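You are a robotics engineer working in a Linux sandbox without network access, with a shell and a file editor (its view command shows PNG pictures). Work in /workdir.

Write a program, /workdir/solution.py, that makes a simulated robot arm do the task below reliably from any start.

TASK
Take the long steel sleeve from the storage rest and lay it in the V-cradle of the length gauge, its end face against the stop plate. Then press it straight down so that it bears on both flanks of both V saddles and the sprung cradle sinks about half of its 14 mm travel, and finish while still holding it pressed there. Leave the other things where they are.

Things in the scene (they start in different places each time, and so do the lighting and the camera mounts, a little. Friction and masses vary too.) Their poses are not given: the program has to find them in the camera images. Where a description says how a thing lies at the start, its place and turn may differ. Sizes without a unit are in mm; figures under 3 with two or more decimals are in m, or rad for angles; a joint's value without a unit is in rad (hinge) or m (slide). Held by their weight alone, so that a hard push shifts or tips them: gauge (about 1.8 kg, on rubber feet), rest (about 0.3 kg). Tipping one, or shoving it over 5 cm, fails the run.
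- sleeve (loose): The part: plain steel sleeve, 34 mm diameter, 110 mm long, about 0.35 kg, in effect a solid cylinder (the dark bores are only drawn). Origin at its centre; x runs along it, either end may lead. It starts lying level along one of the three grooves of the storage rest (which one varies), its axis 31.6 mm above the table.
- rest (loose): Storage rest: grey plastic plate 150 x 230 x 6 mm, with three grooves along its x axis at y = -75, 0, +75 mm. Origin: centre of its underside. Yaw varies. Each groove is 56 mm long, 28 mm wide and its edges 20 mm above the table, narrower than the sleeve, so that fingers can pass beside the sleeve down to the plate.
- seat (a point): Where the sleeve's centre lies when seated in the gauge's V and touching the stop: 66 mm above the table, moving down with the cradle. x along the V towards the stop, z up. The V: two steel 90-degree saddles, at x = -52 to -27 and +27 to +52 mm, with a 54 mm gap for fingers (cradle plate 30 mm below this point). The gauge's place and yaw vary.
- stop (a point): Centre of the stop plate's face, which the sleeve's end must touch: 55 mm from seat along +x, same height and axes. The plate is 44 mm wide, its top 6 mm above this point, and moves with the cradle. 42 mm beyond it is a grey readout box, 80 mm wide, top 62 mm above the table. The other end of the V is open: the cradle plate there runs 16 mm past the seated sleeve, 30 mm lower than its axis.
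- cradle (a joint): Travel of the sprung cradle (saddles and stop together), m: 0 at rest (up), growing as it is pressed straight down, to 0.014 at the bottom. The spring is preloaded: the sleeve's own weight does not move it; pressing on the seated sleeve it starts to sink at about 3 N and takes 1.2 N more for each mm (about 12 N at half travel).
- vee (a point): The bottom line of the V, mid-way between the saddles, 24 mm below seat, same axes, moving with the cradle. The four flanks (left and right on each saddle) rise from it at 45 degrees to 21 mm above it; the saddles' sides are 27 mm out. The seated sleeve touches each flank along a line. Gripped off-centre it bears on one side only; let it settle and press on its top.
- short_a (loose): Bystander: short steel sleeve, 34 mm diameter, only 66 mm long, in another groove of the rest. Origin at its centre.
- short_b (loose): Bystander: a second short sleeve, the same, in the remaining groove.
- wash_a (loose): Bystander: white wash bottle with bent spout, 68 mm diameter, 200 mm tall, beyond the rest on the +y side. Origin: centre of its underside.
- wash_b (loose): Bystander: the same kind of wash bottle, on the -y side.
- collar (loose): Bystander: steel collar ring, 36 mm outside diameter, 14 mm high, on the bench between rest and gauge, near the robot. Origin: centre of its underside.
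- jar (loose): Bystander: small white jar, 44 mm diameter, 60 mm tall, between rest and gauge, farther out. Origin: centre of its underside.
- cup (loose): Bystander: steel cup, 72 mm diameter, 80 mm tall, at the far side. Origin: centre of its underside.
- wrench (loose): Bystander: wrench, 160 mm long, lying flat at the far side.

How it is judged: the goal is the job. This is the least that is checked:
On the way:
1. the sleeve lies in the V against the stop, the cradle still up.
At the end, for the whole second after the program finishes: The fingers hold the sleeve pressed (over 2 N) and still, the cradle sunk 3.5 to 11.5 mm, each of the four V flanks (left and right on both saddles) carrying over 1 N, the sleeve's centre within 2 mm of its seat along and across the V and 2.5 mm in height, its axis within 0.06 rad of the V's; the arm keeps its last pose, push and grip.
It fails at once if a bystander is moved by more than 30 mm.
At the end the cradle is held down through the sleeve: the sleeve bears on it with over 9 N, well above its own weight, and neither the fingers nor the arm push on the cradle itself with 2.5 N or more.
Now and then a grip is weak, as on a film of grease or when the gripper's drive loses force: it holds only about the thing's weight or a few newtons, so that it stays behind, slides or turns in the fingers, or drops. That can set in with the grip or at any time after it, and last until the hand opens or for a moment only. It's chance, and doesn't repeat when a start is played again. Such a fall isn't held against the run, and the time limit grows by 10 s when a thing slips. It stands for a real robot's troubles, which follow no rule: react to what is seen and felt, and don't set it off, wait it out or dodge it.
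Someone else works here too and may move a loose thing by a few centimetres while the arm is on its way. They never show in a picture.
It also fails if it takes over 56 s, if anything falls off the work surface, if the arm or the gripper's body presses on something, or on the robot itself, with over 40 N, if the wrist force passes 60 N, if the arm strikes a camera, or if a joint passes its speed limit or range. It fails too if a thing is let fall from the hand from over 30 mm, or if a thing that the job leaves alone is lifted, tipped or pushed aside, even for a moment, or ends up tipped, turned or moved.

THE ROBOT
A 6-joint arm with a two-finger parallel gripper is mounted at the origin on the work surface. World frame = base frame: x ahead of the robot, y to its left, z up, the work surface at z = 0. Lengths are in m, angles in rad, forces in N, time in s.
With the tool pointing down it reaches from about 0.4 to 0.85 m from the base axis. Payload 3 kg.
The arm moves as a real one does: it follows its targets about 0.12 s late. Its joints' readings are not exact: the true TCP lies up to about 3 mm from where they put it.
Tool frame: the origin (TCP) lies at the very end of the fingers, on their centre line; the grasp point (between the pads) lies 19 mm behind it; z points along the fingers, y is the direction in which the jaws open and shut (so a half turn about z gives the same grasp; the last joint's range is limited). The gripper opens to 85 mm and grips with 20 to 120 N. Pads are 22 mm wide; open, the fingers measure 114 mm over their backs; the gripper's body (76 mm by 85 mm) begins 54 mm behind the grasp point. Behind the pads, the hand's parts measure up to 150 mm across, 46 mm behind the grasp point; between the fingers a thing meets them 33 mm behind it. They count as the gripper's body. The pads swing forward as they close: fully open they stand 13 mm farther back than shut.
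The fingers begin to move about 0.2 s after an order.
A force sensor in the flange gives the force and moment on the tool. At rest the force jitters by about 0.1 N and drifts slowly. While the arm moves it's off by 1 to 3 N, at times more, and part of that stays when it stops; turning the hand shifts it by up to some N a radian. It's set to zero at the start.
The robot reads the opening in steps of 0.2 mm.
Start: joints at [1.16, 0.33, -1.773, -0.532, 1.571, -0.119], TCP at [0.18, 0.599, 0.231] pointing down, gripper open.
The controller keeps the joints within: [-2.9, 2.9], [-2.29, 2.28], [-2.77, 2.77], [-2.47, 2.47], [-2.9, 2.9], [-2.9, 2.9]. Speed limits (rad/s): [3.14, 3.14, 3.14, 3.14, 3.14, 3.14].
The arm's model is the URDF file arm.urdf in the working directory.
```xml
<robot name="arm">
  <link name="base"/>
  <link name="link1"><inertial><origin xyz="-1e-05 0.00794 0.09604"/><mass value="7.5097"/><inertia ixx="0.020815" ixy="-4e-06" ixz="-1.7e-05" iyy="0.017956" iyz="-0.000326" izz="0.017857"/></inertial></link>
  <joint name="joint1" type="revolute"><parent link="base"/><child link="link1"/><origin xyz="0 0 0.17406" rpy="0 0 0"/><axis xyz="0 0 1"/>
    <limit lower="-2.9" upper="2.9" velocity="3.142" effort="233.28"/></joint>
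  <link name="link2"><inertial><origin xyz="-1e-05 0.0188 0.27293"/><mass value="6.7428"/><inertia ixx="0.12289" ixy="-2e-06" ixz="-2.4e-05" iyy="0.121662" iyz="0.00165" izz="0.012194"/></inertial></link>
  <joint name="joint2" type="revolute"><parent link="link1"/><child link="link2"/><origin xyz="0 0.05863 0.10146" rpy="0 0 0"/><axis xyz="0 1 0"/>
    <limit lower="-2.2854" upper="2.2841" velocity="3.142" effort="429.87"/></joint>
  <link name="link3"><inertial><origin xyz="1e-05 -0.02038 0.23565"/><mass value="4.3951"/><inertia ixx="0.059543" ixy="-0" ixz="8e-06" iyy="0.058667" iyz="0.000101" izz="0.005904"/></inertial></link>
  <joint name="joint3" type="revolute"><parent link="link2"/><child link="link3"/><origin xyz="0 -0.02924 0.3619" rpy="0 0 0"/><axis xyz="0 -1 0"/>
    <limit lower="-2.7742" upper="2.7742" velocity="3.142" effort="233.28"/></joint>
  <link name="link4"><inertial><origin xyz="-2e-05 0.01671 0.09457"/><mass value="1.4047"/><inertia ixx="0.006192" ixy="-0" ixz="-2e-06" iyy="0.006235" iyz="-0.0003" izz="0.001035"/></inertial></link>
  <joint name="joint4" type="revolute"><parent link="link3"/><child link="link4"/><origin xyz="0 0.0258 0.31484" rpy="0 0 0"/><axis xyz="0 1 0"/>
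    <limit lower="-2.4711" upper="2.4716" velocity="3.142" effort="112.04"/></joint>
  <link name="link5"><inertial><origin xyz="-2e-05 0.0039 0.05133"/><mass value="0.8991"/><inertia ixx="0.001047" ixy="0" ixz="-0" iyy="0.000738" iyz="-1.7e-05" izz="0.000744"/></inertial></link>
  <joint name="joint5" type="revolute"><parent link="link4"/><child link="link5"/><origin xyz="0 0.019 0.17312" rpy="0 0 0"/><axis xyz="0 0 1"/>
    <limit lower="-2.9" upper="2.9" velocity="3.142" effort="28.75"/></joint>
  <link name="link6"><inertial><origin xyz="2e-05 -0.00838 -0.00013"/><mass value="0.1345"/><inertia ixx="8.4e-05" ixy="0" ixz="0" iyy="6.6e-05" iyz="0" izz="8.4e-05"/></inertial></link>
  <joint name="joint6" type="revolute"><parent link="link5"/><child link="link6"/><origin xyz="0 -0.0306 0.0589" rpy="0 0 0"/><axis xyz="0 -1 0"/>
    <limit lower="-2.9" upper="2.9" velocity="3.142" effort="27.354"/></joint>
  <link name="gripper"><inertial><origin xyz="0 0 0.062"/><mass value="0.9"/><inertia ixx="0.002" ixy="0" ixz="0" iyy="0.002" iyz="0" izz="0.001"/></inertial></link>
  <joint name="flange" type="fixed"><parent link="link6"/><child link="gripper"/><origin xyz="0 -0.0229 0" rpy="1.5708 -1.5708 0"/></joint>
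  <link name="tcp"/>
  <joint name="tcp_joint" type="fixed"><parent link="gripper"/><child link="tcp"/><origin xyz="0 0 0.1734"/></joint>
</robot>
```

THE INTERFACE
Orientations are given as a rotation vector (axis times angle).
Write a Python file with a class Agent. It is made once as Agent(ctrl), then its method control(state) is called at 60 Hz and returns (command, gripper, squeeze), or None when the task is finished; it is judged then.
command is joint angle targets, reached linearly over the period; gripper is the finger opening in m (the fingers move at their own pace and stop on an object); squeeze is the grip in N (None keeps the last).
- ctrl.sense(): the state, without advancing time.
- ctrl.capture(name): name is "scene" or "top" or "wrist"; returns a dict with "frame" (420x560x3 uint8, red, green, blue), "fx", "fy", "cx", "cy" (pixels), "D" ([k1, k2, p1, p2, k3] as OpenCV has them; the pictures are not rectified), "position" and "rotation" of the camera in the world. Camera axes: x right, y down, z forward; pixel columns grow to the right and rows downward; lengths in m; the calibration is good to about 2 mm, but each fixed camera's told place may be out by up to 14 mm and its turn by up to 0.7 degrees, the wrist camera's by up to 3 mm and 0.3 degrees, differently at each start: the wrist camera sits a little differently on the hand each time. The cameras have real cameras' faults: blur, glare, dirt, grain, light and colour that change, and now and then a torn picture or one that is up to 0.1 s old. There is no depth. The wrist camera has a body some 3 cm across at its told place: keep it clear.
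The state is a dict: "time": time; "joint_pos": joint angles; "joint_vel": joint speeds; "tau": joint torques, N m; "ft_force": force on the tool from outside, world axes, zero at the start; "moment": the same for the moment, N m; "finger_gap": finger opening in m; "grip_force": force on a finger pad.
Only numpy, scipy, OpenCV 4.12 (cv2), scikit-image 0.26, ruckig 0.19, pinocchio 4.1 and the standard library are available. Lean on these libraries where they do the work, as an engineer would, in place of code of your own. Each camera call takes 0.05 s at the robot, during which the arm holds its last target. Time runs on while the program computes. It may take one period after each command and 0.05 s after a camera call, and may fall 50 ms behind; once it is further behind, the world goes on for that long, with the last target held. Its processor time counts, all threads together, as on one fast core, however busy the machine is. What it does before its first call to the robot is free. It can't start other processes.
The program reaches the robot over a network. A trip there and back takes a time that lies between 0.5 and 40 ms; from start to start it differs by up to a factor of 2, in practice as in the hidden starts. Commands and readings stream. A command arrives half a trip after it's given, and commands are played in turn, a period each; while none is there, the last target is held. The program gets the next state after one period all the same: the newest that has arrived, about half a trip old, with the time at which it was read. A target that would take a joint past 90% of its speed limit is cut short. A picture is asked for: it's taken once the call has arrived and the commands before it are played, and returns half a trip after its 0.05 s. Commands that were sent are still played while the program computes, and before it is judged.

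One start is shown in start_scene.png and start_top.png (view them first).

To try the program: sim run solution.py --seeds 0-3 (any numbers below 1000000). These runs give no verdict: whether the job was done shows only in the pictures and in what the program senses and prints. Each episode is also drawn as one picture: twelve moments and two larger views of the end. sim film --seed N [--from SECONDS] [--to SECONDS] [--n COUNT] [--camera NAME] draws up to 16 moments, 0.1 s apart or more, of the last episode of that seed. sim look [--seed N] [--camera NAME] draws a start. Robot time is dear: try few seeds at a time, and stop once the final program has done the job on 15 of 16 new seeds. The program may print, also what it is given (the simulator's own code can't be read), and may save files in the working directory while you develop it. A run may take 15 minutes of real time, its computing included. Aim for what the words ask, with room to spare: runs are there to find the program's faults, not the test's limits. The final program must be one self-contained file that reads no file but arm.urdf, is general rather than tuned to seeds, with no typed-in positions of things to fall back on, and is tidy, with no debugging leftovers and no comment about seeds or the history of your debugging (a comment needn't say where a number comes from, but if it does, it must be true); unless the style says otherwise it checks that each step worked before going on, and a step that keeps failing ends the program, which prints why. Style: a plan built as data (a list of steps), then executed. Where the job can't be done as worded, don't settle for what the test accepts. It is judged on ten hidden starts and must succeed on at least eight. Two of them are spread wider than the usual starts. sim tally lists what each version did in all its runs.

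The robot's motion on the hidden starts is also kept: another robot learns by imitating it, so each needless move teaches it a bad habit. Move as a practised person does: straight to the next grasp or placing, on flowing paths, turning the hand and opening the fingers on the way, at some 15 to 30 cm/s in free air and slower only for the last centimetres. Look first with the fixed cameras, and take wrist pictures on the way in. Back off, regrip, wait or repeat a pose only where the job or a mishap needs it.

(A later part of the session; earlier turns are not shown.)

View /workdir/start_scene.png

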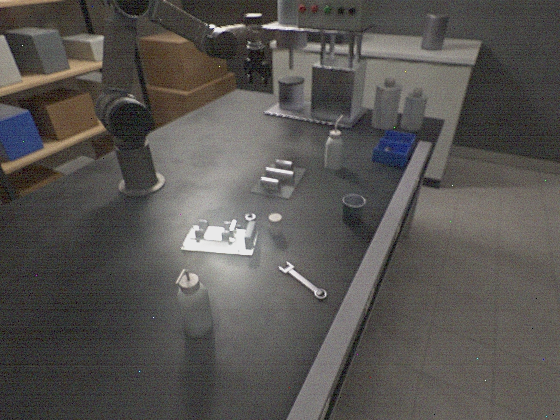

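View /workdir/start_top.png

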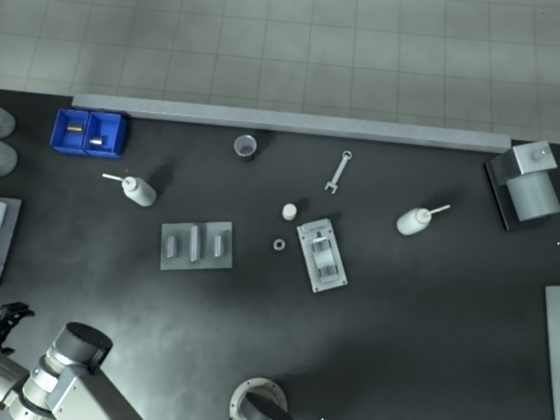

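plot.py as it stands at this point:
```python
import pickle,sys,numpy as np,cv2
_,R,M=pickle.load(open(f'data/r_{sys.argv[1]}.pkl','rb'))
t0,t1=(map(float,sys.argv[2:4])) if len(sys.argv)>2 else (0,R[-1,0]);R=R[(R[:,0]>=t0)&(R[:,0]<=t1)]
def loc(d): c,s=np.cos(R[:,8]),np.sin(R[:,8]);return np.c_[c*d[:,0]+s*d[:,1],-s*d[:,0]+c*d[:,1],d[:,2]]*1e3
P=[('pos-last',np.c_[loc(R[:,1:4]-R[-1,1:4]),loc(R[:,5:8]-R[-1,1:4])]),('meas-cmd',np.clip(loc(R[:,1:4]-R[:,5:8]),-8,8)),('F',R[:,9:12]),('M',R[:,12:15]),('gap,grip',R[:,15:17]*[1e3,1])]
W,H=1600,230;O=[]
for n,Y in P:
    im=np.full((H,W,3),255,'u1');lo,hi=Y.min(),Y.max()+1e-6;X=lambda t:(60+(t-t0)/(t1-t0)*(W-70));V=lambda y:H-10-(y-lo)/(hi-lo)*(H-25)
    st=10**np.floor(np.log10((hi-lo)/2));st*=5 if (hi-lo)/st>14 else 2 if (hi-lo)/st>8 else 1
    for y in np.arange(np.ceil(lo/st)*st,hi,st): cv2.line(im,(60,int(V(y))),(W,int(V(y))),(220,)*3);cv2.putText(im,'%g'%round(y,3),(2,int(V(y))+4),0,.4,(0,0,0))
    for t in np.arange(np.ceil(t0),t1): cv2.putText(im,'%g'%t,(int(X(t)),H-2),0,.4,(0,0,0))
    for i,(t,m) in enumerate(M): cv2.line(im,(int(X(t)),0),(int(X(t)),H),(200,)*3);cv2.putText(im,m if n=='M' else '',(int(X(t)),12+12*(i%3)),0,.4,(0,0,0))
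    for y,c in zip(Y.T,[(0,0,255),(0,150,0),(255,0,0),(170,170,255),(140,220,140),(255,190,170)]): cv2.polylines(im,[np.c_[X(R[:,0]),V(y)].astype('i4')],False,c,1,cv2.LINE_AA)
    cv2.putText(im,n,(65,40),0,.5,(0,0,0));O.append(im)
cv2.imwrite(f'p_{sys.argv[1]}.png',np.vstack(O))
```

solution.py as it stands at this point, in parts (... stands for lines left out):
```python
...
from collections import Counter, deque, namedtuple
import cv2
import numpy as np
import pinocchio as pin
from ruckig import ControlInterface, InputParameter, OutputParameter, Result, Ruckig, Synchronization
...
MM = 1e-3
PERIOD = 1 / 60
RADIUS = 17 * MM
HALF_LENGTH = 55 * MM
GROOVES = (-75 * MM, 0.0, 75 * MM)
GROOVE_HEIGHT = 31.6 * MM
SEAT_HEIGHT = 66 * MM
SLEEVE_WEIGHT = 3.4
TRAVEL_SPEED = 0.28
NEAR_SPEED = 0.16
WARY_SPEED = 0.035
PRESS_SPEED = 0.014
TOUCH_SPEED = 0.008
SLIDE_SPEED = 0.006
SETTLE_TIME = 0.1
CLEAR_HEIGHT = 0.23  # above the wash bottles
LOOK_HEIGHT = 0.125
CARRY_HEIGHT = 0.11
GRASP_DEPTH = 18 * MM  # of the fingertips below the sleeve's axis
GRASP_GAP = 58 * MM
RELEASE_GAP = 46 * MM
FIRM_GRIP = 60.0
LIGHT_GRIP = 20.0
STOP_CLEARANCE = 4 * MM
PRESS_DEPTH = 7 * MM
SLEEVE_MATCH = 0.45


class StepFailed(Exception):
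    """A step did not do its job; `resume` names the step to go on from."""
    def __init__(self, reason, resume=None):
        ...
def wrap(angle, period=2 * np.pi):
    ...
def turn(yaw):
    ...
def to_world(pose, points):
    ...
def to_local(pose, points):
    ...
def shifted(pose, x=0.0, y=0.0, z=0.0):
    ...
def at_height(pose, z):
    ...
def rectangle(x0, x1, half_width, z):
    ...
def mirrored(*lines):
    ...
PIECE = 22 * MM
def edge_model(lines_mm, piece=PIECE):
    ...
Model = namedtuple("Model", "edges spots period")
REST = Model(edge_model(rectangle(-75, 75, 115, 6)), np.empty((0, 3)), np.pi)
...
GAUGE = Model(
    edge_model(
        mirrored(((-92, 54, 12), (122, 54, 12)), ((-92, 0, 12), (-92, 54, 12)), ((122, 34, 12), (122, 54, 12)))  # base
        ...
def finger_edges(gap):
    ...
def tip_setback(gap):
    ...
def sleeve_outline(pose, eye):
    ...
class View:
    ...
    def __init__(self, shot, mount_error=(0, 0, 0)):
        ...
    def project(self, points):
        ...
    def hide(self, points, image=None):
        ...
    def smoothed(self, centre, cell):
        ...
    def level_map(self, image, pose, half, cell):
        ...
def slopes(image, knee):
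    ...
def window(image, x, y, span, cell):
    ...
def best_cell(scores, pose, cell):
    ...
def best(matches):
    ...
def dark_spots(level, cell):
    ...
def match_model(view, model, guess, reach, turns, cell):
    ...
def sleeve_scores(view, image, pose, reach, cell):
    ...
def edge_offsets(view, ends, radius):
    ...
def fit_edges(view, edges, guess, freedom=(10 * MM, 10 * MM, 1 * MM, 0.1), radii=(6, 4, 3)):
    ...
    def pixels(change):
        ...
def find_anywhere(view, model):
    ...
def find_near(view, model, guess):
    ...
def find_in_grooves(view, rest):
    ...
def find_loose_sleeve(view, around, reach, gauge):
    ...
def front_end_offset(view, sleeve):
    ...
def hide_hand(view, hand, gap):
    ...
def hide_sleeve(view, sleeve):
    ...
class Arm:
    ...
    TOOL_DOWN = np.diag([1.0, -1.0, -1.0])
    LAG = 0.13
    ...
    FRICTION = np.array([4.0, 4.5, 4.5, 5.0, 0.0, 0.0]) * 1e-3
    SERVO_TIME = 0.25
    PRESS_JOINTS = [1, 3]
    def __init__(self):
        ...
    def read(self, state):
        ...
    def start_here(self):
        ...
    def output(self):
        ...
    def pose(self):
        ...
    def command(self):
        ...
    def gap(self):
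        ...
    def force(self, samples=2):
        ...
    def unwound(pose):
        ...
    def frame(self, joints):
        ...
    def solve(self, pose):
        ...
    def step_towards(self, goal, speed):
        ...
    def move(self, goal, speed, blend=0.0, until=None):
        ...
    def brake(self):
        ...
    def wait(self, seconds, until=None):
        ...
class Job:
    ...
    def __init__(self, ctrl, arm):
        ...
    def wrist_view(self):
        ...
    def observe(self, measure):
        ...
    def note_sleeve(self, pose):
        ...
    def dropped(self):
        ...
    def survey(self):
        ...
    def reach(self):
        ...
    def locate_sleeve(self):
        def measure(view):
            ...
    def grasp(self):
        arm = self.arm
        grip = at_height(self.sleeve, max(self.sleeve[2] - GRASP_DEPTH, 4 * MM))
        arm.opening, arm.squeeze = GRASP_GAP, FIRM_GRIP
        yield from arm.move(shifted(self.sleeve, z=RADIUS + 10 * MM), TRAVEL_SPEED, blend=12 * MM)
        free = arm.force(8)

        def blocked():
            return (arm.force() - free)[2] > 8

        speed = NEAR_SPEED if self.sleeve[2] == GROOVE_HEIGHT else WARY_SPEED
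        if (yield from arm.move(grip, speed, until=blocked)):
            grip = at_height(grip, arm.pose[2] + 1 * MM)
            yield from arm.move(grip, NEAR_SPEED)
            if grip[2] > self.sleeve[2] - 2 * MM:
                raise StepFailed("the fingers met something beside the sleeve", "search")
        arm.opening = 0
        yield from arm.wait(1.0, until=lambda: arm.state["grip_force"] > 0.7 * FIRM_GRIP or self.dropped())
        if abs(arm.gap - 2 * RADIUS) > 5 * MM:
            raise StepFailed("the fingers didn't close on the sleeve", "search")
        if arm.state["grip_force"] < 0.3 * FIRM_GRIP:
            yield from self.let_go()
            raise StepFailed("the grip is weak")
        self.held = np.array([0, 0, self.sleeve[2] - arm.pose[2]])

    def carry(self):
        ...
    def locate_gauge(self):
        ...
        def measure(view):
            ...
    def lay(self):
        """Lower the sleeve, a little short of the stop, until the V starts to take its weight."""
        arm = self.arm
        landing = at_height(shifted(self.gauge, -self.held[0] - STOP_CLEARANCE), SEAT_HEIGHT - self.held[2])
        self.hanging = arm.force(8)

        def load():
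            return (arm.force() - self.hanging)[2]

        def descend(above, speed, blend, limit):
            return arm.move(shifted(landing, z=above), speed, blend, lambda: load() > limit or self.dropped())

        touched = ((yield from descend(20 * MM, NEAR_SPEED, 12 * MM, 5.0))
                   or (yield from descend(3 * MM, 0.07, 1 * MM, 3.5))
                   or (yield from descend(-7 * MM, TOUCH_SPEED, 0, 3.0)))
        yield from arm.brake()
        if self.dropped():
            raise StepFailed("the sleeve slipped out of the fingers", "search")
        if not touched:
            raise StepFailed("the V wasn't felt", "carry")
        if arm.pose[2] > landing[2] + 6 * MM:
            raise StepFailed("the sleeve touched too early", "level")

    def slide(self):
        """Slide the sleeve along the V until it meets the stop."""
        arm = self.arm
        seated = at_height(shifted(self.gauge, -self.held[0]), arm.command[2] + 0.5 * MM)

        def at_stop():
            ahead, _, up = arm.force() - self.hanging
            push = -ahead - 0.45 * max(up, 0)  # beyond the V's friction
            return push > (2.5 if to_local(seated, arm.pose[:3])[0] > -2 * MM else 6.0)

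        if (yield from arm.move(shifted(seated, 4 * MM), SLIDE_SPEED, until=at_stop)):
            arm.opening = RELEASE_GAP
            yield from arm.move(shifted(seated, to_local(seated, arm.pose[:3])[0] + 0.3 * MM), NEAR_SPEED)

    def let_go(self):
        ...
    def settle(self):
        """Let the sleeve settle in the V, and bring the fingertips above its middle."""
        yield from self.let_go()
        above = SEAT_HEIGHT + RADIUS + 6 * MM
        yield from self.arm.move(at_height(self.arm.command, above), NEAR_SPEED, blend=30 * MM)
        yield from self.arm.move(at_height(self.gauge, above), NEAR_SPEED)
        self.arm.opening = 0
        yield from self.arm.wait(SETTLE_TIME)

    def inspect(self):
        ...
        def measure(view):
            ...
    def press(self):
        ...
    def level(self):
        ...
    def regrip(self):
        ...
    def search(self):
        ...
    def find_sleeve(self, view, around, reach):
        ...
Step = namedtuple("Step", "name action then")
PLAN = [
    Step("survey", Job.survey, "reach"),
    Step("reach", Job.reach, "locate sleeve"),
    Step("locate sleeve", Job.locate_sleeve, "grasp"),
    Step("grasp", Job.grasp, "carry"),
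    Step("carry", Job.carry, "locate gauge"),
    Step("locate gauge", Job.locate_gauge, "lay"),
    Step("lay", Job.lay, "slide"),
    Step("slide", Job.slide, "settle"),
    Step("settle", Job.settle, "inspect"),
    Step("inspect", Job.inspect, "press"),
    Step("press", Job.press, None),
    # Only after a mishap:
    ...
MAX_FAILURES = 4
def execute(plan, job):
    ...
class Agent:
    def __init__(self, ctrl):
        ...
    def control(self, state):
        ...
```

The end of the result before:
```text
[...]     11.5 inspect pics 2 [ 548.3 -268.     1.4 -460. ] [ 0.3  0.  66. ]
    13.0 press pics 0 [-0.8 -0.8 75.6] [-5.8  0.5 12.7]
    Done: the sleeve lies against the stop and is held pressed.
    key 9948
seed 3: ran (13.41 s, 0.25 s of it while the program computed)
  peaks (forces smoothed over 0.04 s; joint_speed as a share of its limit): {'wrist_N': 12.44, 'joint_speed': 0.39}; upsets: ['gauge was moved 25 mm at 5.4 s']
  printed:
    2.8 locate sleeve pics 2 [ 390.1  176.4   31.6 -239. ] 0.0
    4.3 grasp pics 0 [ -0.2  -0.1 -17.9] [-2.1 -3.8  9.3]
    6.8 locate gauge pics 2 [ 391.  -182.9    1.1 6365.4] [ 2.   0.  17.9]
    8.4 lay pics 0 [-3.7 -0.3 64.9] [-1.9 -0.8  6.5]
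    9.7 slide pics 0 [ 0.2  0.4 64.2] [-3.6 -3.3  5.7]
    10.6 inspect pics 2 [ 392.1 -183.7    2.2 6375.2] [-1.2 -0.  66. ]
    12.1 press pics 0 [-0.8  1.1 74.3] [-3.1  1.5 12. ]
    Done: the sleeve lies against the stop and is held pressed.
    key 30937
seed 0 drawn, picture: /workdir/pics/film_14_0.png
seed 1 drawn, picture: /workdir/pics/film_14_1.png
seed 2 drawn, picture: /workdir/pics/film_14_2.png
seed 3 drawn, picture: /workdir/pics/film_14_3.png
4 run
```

```bash
cd /workdir; python plot.py 99525 3.5 9; python plot.py 9948 8 13; python - <<'E'
import pickle,numpy as np
np.set_printoptions(precision=1,suppress=True)
R=pickle.load(open('data/r_99525.pkl','rb'))[1]
for r in R[(R[:,0]>4.2)&(R[:,0]<4.6)]:print('%.2f'%r[0],r[3]*1e3//.1/10,r[9:12],r[15:17]*[1e3,1])
E
```

View /workdir/p_99525.png

View /workdir/p_9948.png

View /workdir/pics/film_14_2.png

```text
4.22 13.4 [ 5.5 -6.  -0. ] [50.9  0. ]
4.23 13.4 [ 5.4 -6.3 -0.2] [48.4  0. ]
4.25 13.5 [ 5.5 -6.2 -0. ] [46.  0.]
4.27 13.5 [ 5.4 -6.3 -0.2] [43.6  0. ]
4.28 13.5 [ 5.4 -6.3 -0.5] [41.  0.]
4.30 13.5 [ 5.5 -6.2 -0.3] [38.6  0. ]
4.32 13.5 [ 5.4 -6.  -0.5] [36.1  0. ]
4.33 13.5 [  6.  -19.5   4.2] [33.5  8.2]
4.35 13.7 [ 5.  -9.3  4.5] [32.5 59.5]
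4.37 13.7 [ 3.1 -7.9  1.7] [32.5 59.1]
4.38 13.7 [ 3.9 -7.7  1.2] [32.5 59.2]
4.40 13.7 [ 3.7 -7.7  1.3] [32.5 59.2]
4.42 13.7 [ 4.  -7.5  1.3] [32.5 59.2]
4.43 13.7 [ 3.9 -7.5  1.3] [32.5 59.2]
4.45 13.7 [ 3.9 -7.6  1.2] [32.5 59.2]
4.47 13.7 [ 3.8 -7.7  1. ] [32.5 59.2]
4.48 13.7 [ 3.9 -7.6  1.2] [32.5 59.2]
4.50 13.7 [ 4.1 -7.7  1.3] [32.5 59.2]
4.52 13.8 [ 4.4 -7.3 -2.8] [32.3 59.5]
4.53 13.9 [ 5.3 -6.  -5.2] [32.3 59.7]
4.55 14.2 [ 5.  -6.3 -5.5] [32.3 59.4]
4.57 14.6 [ 5.3 -6.7 -5.9] [32.3 58.9]
4.58 15.3 [ 4.8 -6.6 -6. ] [32.3 58.2]
```

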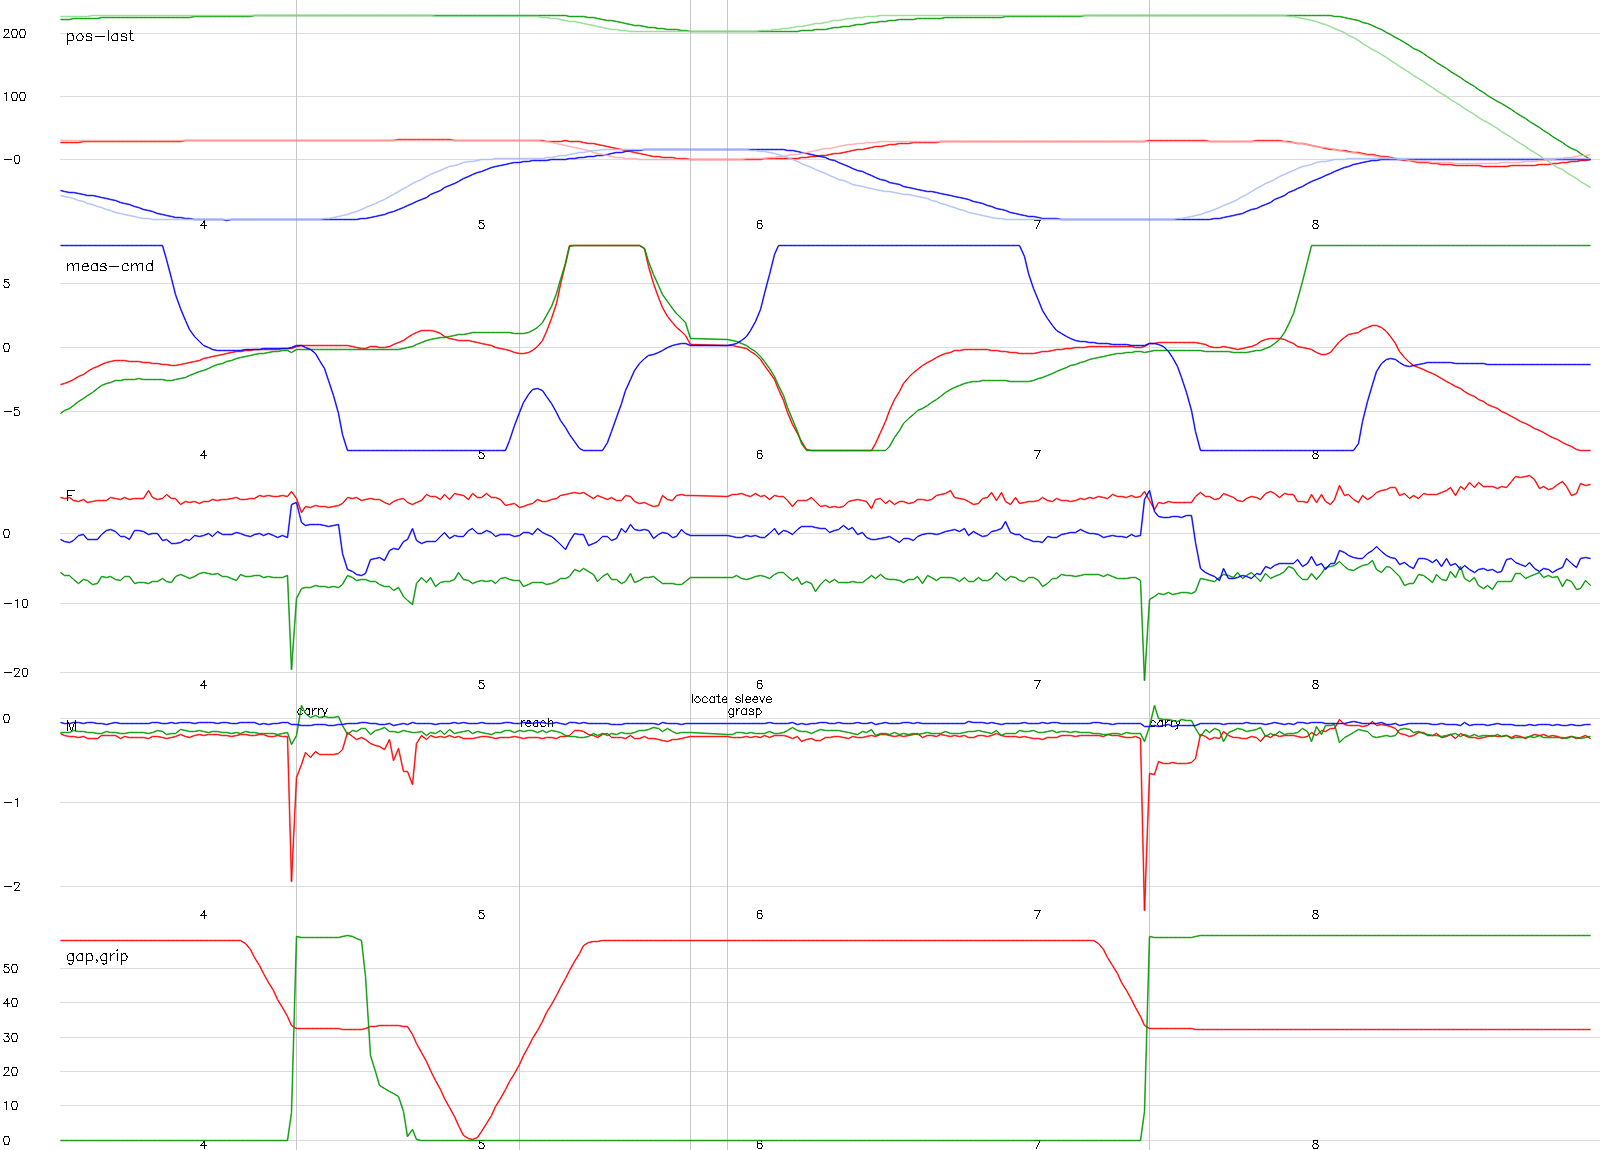

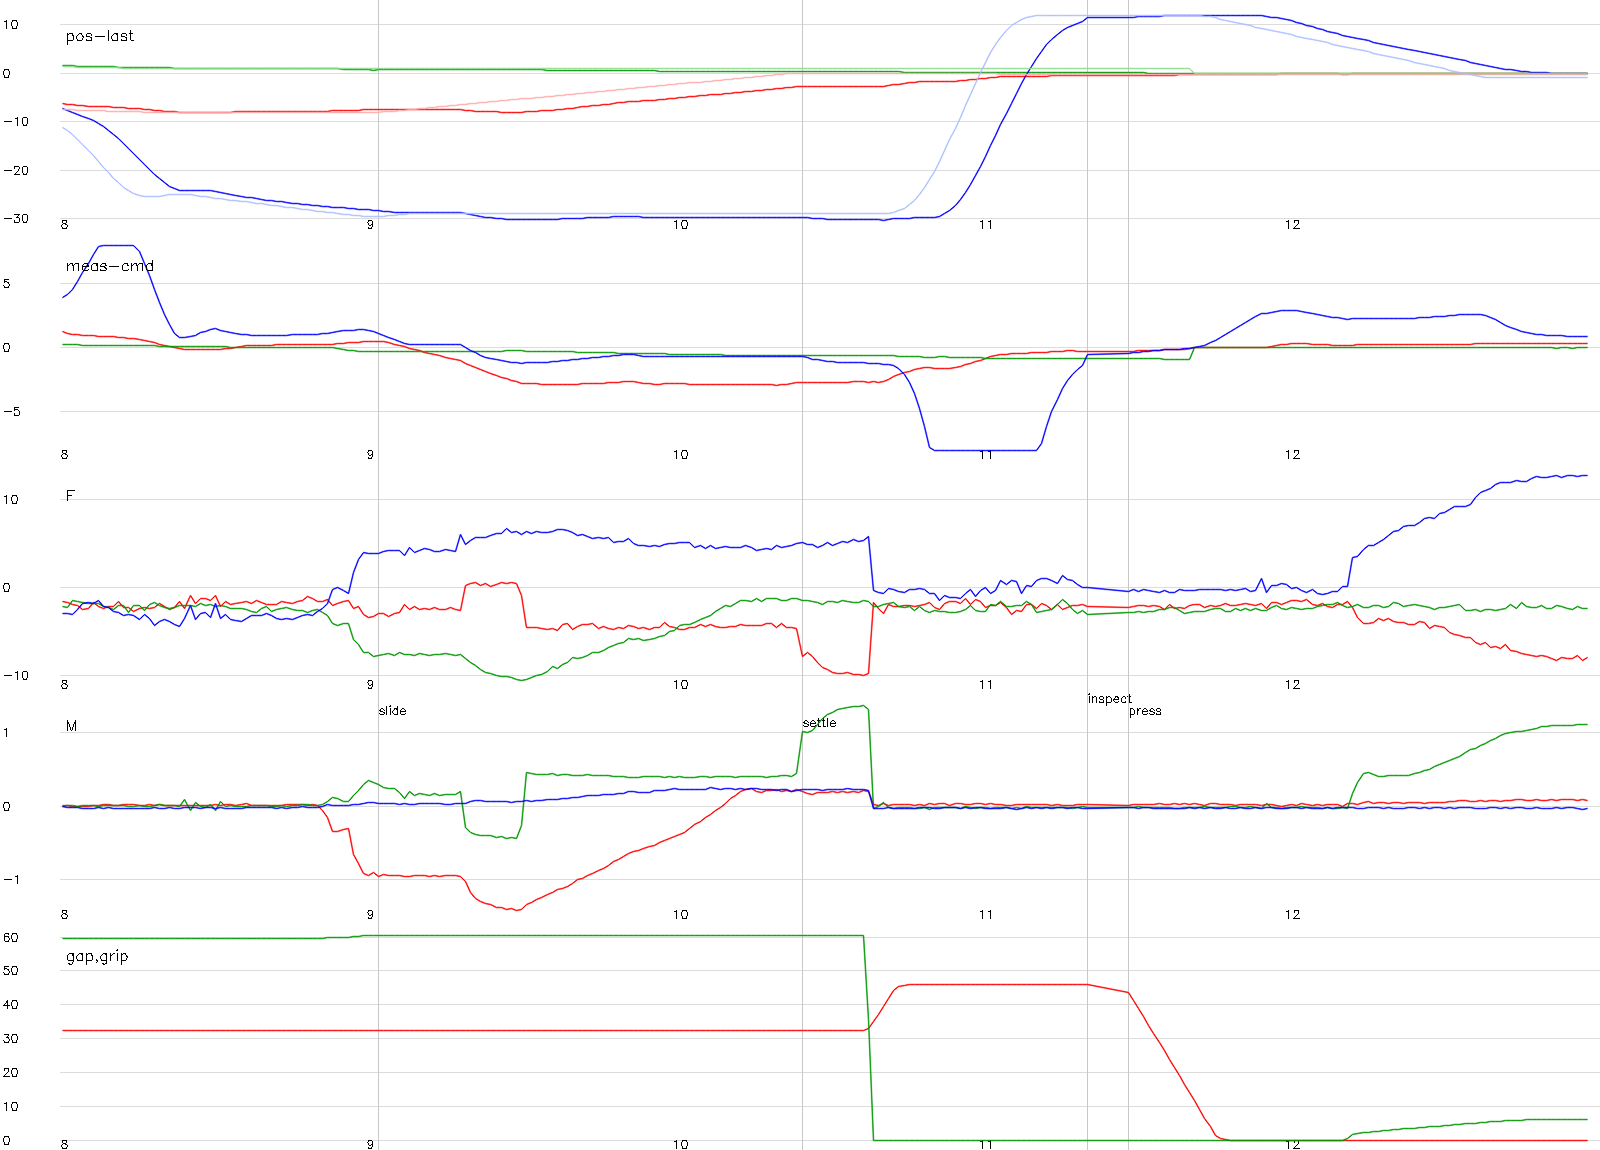

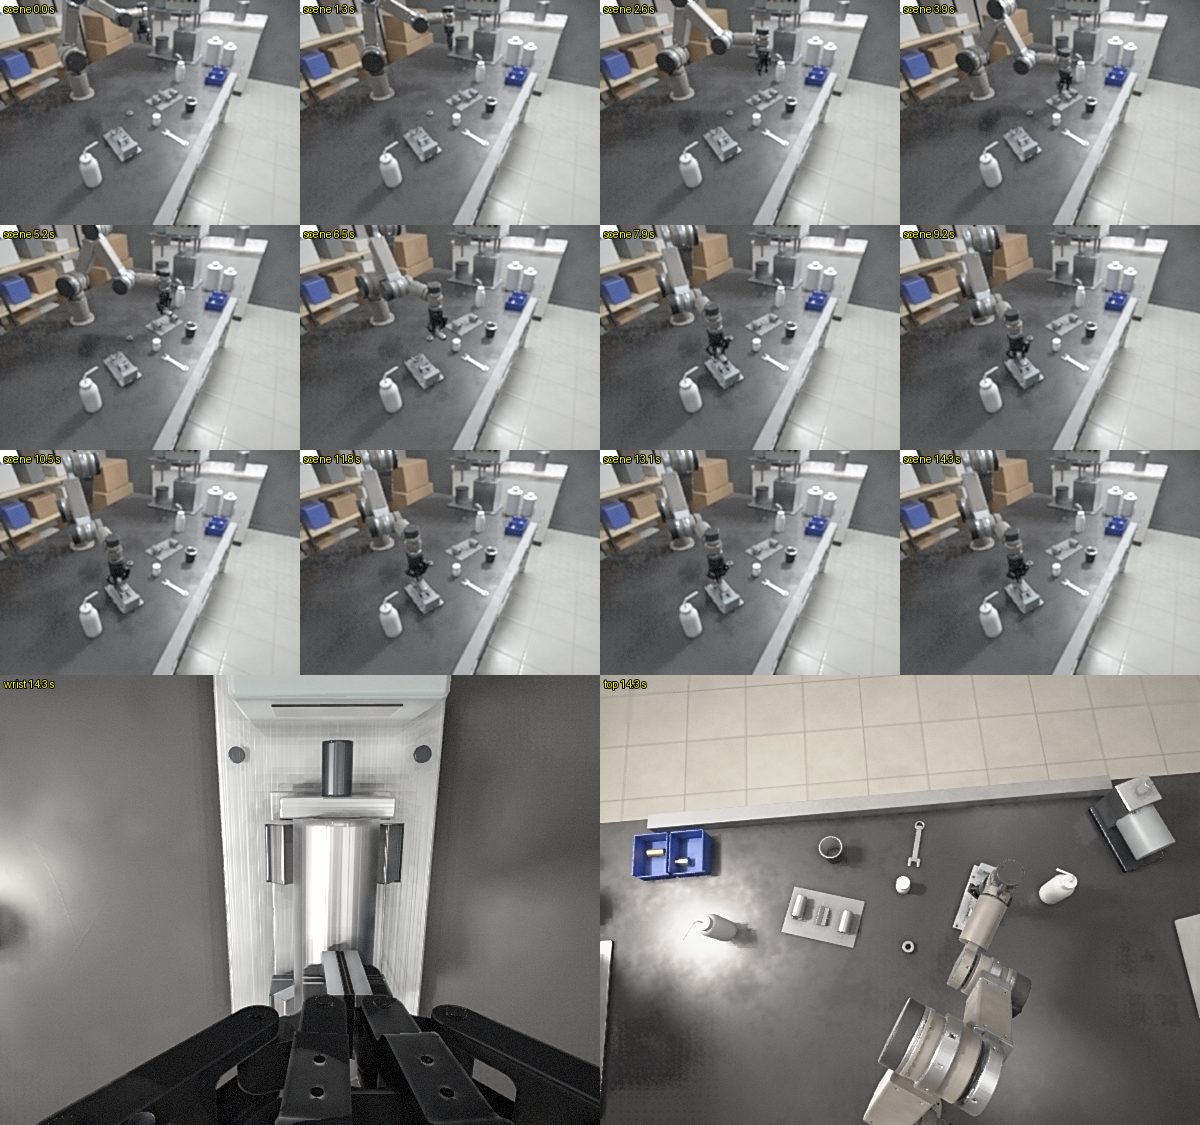

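```bash
cd /workdir; cat > ed.py <<'E'
def edit(*pairs,f='solution.py'):
    s=open(f).read()
    for a,b in pairs:
        assert s.count(a)==1,(s.count(a),a); s=s.replace(a,b)
    open(f,'w').write(s)
E
python - <<'E'
from ed import edit
edit(("arm.command[2] + 0.5 * MM)","arm.command[2] + 1.2 * MM)"),
('''            return push > (2.5 if to_local(seated, arm.pose[:3])[0] > -2 * MM else 6.0)

        if (yield from arm.move(shifted(seated, 4 * MM), SLIDE_SPEED, until=at_stop)):
            arm.opening = RELEASE_GAP
            yield from arm.move(shifted(seated, to_local(seated, arm.pose[:3])[0] + 0.3 * MM), NEAR_SPEED)
''','''            beyond = to_local(seated, arm.pose[:3])[0]
            return push > (2.0 if beyond > -2 * MM else 5.0) or beyond > 4 * MM

        yield from arm.move(shifted(seated, 10 * MM), SLIDE_SPEED, until=at_stop)
        arm.opening = RELEASE_GAP
        yield from arm.brake()
'''),
('''        if (yield from arm.move(grip, speed, until=blocked)):
            grip = at_height(grip, arm.pose[2] + 1 * MM)
            yield from arm.move(grip, NEAR_SPEED)
''','''        if (yield from arm.move(grip, speed, speed * 0.03, blocked)):
            grip = at_height(grip, arm.pose[2] + 1 * MM)
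'''),
('''        arm.opening = 0
        yield from arm.wait(1.0,''','''        arm.opening = 0
        yield from arm.move(grip, NEAR_SPEED)
        yield from arm.wait(1.0,'''),
('''        yield from self.arm.move(at_height(self.gauge, above), NEAR_SPEED)
        self.arm.opening = 0
''','''        yield from self.arm.move(at_height(self.gauge, above), NEAR_SPEED, blend=3 * MM)
        self.arm.opening = 0
        yield from self.arm.move(at_height(self.gauge, above), NEAR_SPEED)
'''),
("STOP_CLEARANCE = 4 * MM","STOP_CLEARANCE = 3.5 * MM"),("descend(3 * MM, 0.07, 1 * MM, 3.5)","descend(1 * MM, 0.07, 2 * MM, 3.5)"))
E
cat solution.py part_dev.py > dev.py; sim run dev.py --seeds 4-9 | grep -v drawn
```

```text
seed 4: ran (12.79 s, 0.29 s of it while the program computed)
  peaks (forces smoothed over 0.04 s; joint_speed as a share of its limit): {'wrist_N': 13.3, 'joint_speed': 0.31}
  printed:
    2.5 locate sleeve pics 2 [ 425.7  297.1   31.6 -228. ] 0.2
    3.9 grasp pics 0 [ -0.9  -0.5 -18.3] [-1.6  0.3  3.7]
    6.5 locate gauge pics 2 [ 480.9 -119.5    1.1 -462.2] [ 5.4  0.  18.3]
    8.0 lay pics 0 [-2.9  0.1 64.8] [-1.5  3.4  6.3]
    9.1 slide pics 0 [ 2.   0.4 65.2] [-9.6 -2.5  6.5]
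    10.1 inspect pics 2 [ 482.3 -120.2    0.2 -458.7] [ 0.8  0.  66. ]
    11.5 press pics 0 [-1.3 -0.1 76.5] [-5.3 -0.1 13.3]
    Done: the sleeve lies against the stop and is held pressed.
    key 52489
seed 5: ran (13.26 s, 0.25 s of it while the program computed)
  peaks (forces smoothed over 0.04 s; joint_speed as a share of its limit): {'wrist_N': 13.03, 'joint_speed': 0.19}
  printed:
    3.3 locate sleeve pics 2 [656.5 198.1  31.6 -73.1] -0.9
    4.6 grasp pics 0 [  0.3   0.3 -17.6] [-0.1  5.5  4.2]
    7.2 locate gauge pics 2 [ 594.  -200.9    0.6 -463.8] [ 1.   0.  17.6]
    8.6 lay pics 0 [-2.9 -0.2 65.6] [-0.8  1.   7.7]
    9.6 slide pics 0 [ 1.5 -0.1 65.7] [-7.  -1.2  6. ]
    10.6 inspect pics 2 [ 594.1 -201.     0.6 -464. ] [ 0.7 -0.  66. ]
    11.9 press pics 0 [-0.1 -0.  76.5] [-5.  -1.  12.8]
    Done: the sleeve lies against the stop and is held pressed.
    key 66595
seed 6: ran (13.4 s, 0.23 s of it while the program computed)
  peaks (forces smoothed over 0.04 s; joint_speed as a share of its limit): {'wrist_N': 11.85, 'joint_speed': 0.2}
  printed:
    3.2 locate sleeve pics 2 [ 640.2  242.1   31.6 -119.8] -1.3
    4.5 grasp pics 0 [  0.3   0.  -17.6] [ 0.2 -8.5  4.4]
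    7.3 locate gauge pics 2 [ 618.9 -220.7    1.3 -146.4] [ 2.8  0.  17.6]
    8.6 lay pics 0 [-2.9 -0.3 65.4] [-0.6 -4.8  7.1]
    9.7 slide pics 0 [ 0.7 -1.2 64.6] [-7.7  2.3  7. ]
    10.7 inspect pics 2 [ 619.1 -221.7    1.8 -143. ] [ 1.  0. 66.]
    12.1 press pics 0 [-0.1  0.9 75.3] [-3.7  0.7 11.5]
    Done: the sleeve lies against the stop and is held pressed.
    key 2886
seed 7: ran (13.46 s, 0.23 s of it while the program computed)
  peaks (forces smoothed over 0.04 s; joint_speed as a share of its limit): {'wrist_N': 12.08, 'joint_speed': 0.29}
  printed:
    3.4 locate sleeve pics 2 [554.5  67.8  31.6 225. ] 0.9
    4.8 grasp pics 0 [  0.3   0.1 -17.6] [-0.5  6.7  6.4]
    7.1 locate gauge pics 2 [ 575.8 -279.     2.1 -304.6] [ 1.9  0.  17.6]
    8.5 lay pics 0 [-2.9  0.  64.2] [-1.3  5.4  7. ]
    9.8 slide pics 0 [ 1.4 -1.2 63.6] [-8.5  5.5  8.9]
    10.8 inspect pics 2 [ 577.5 -280.5    2.3 -297.3] [-1. -0. 66.]
    12.2 press pics 0 [-2.4 -0.4 74.8] [-3.5  0.6 11.3]
    Done: the sleeve lies against the stop and is held pressed.
    key 73373
seed 8: ran (12.81 s, 0.3 s of it while the program computed)
  peaks (forces smoothed over 0.04 s; joint_speed as a share of its limit): {'wrist_N': 12.79, 'joint_speed': 0.29}; upsets: ['gauge was moved 16 mm at 5.9 s']
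  printed:
    3.3 locate sleeve pics 2 [535.1 126.   31.6 -94.5] 0.8
    4.6 grasp pics 0 [  0.2   0.3 -17.7] [-1.5  5.   6.1]
    6.7 locate gauge pics 2 [ 513.3 -147.9    0.9 6595. ] [ 2.1  0.  17.7]
    8.2 lay pics 0 [-2.9 -0.1 65.2] [-1.7  4.4  7.5]
    9.1 slide pics 0 [ 0.8  0.1 65.4] [-9.   2.2  5.9]
    10.1 inspect pics 2 [ 513.7 -148.3    1.4 6599.5] [ 0.3 -0.  66. ]
    11.5 press pics 0 [-0.2  0.2 75.3] [-3.6  2.6 12.1]
    Done: the sleeve lies against the stop and is held pressed.
    key 84823
seed 9: ran (24.07 s, 0.33 s of it while the program computed)
  peaks (forces smoothed over 0.04 s; joint_speed as a share of its limit): {'wrist_N': 12.12, 'joint_speed': 0.27}; upsets: ['gauge was moved 22 mm at 10.6 s']
  printed:
    3.0 locate sleeve pics 7 [519.  252.5  31.6 288. ] -0.9
    'locate sleeve' failed: the long sleeve isn't seen in a groove.
    5.8 search pics 2 [445.2 382.8  25.3 287.8]
    8.4 grasp pics 0 [  0.1   0.3 -17.9] [-1.9 -1.   3.1]
    11.4 locate gauge pics 2 [ 484.6 -193.1    1.2  296.2] [ 1.   0.  17.9]
    13.7 lay pics 0 [-3.3 -0.3 58.7] [ 0.1 -2.   3.5]
    'lay' failed: the V wasn't felt.
    14.6 locate gauge pics 2 [ 485.5 -193.7    1.9  305.9] [ 0.5  0.  17.9]
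    15.6 lay pics 0 [-2.1 -0.6 68.7] [-3.   1.8 12.2]
    16.4 slide pics 0 [-2.6 -0.6 64.6] [-7.1  2.1  0.2]
    17.8 inspect pics 2 [ 485.6 -193.6    2.2  299.8] [-1.7  0.  66. ]
    'inspect' failed: the sleeve lies 1.7 mm from the stop.
    20.4 slide pics 0 [ 0.3 -0.4 64.4] [-8.   5.8  6. ]
    21.4 inspect pics 2 [ 486.1 -193.9    2.   299.9] [-0.2 -0.  66. ]
    22.8 press pics 0 [-0.2  0.8 74.8] [-2.7  1.5 12.7]
    Done: the sleeve lies against the stop and is held pressed.
    key 21368
6 run
```

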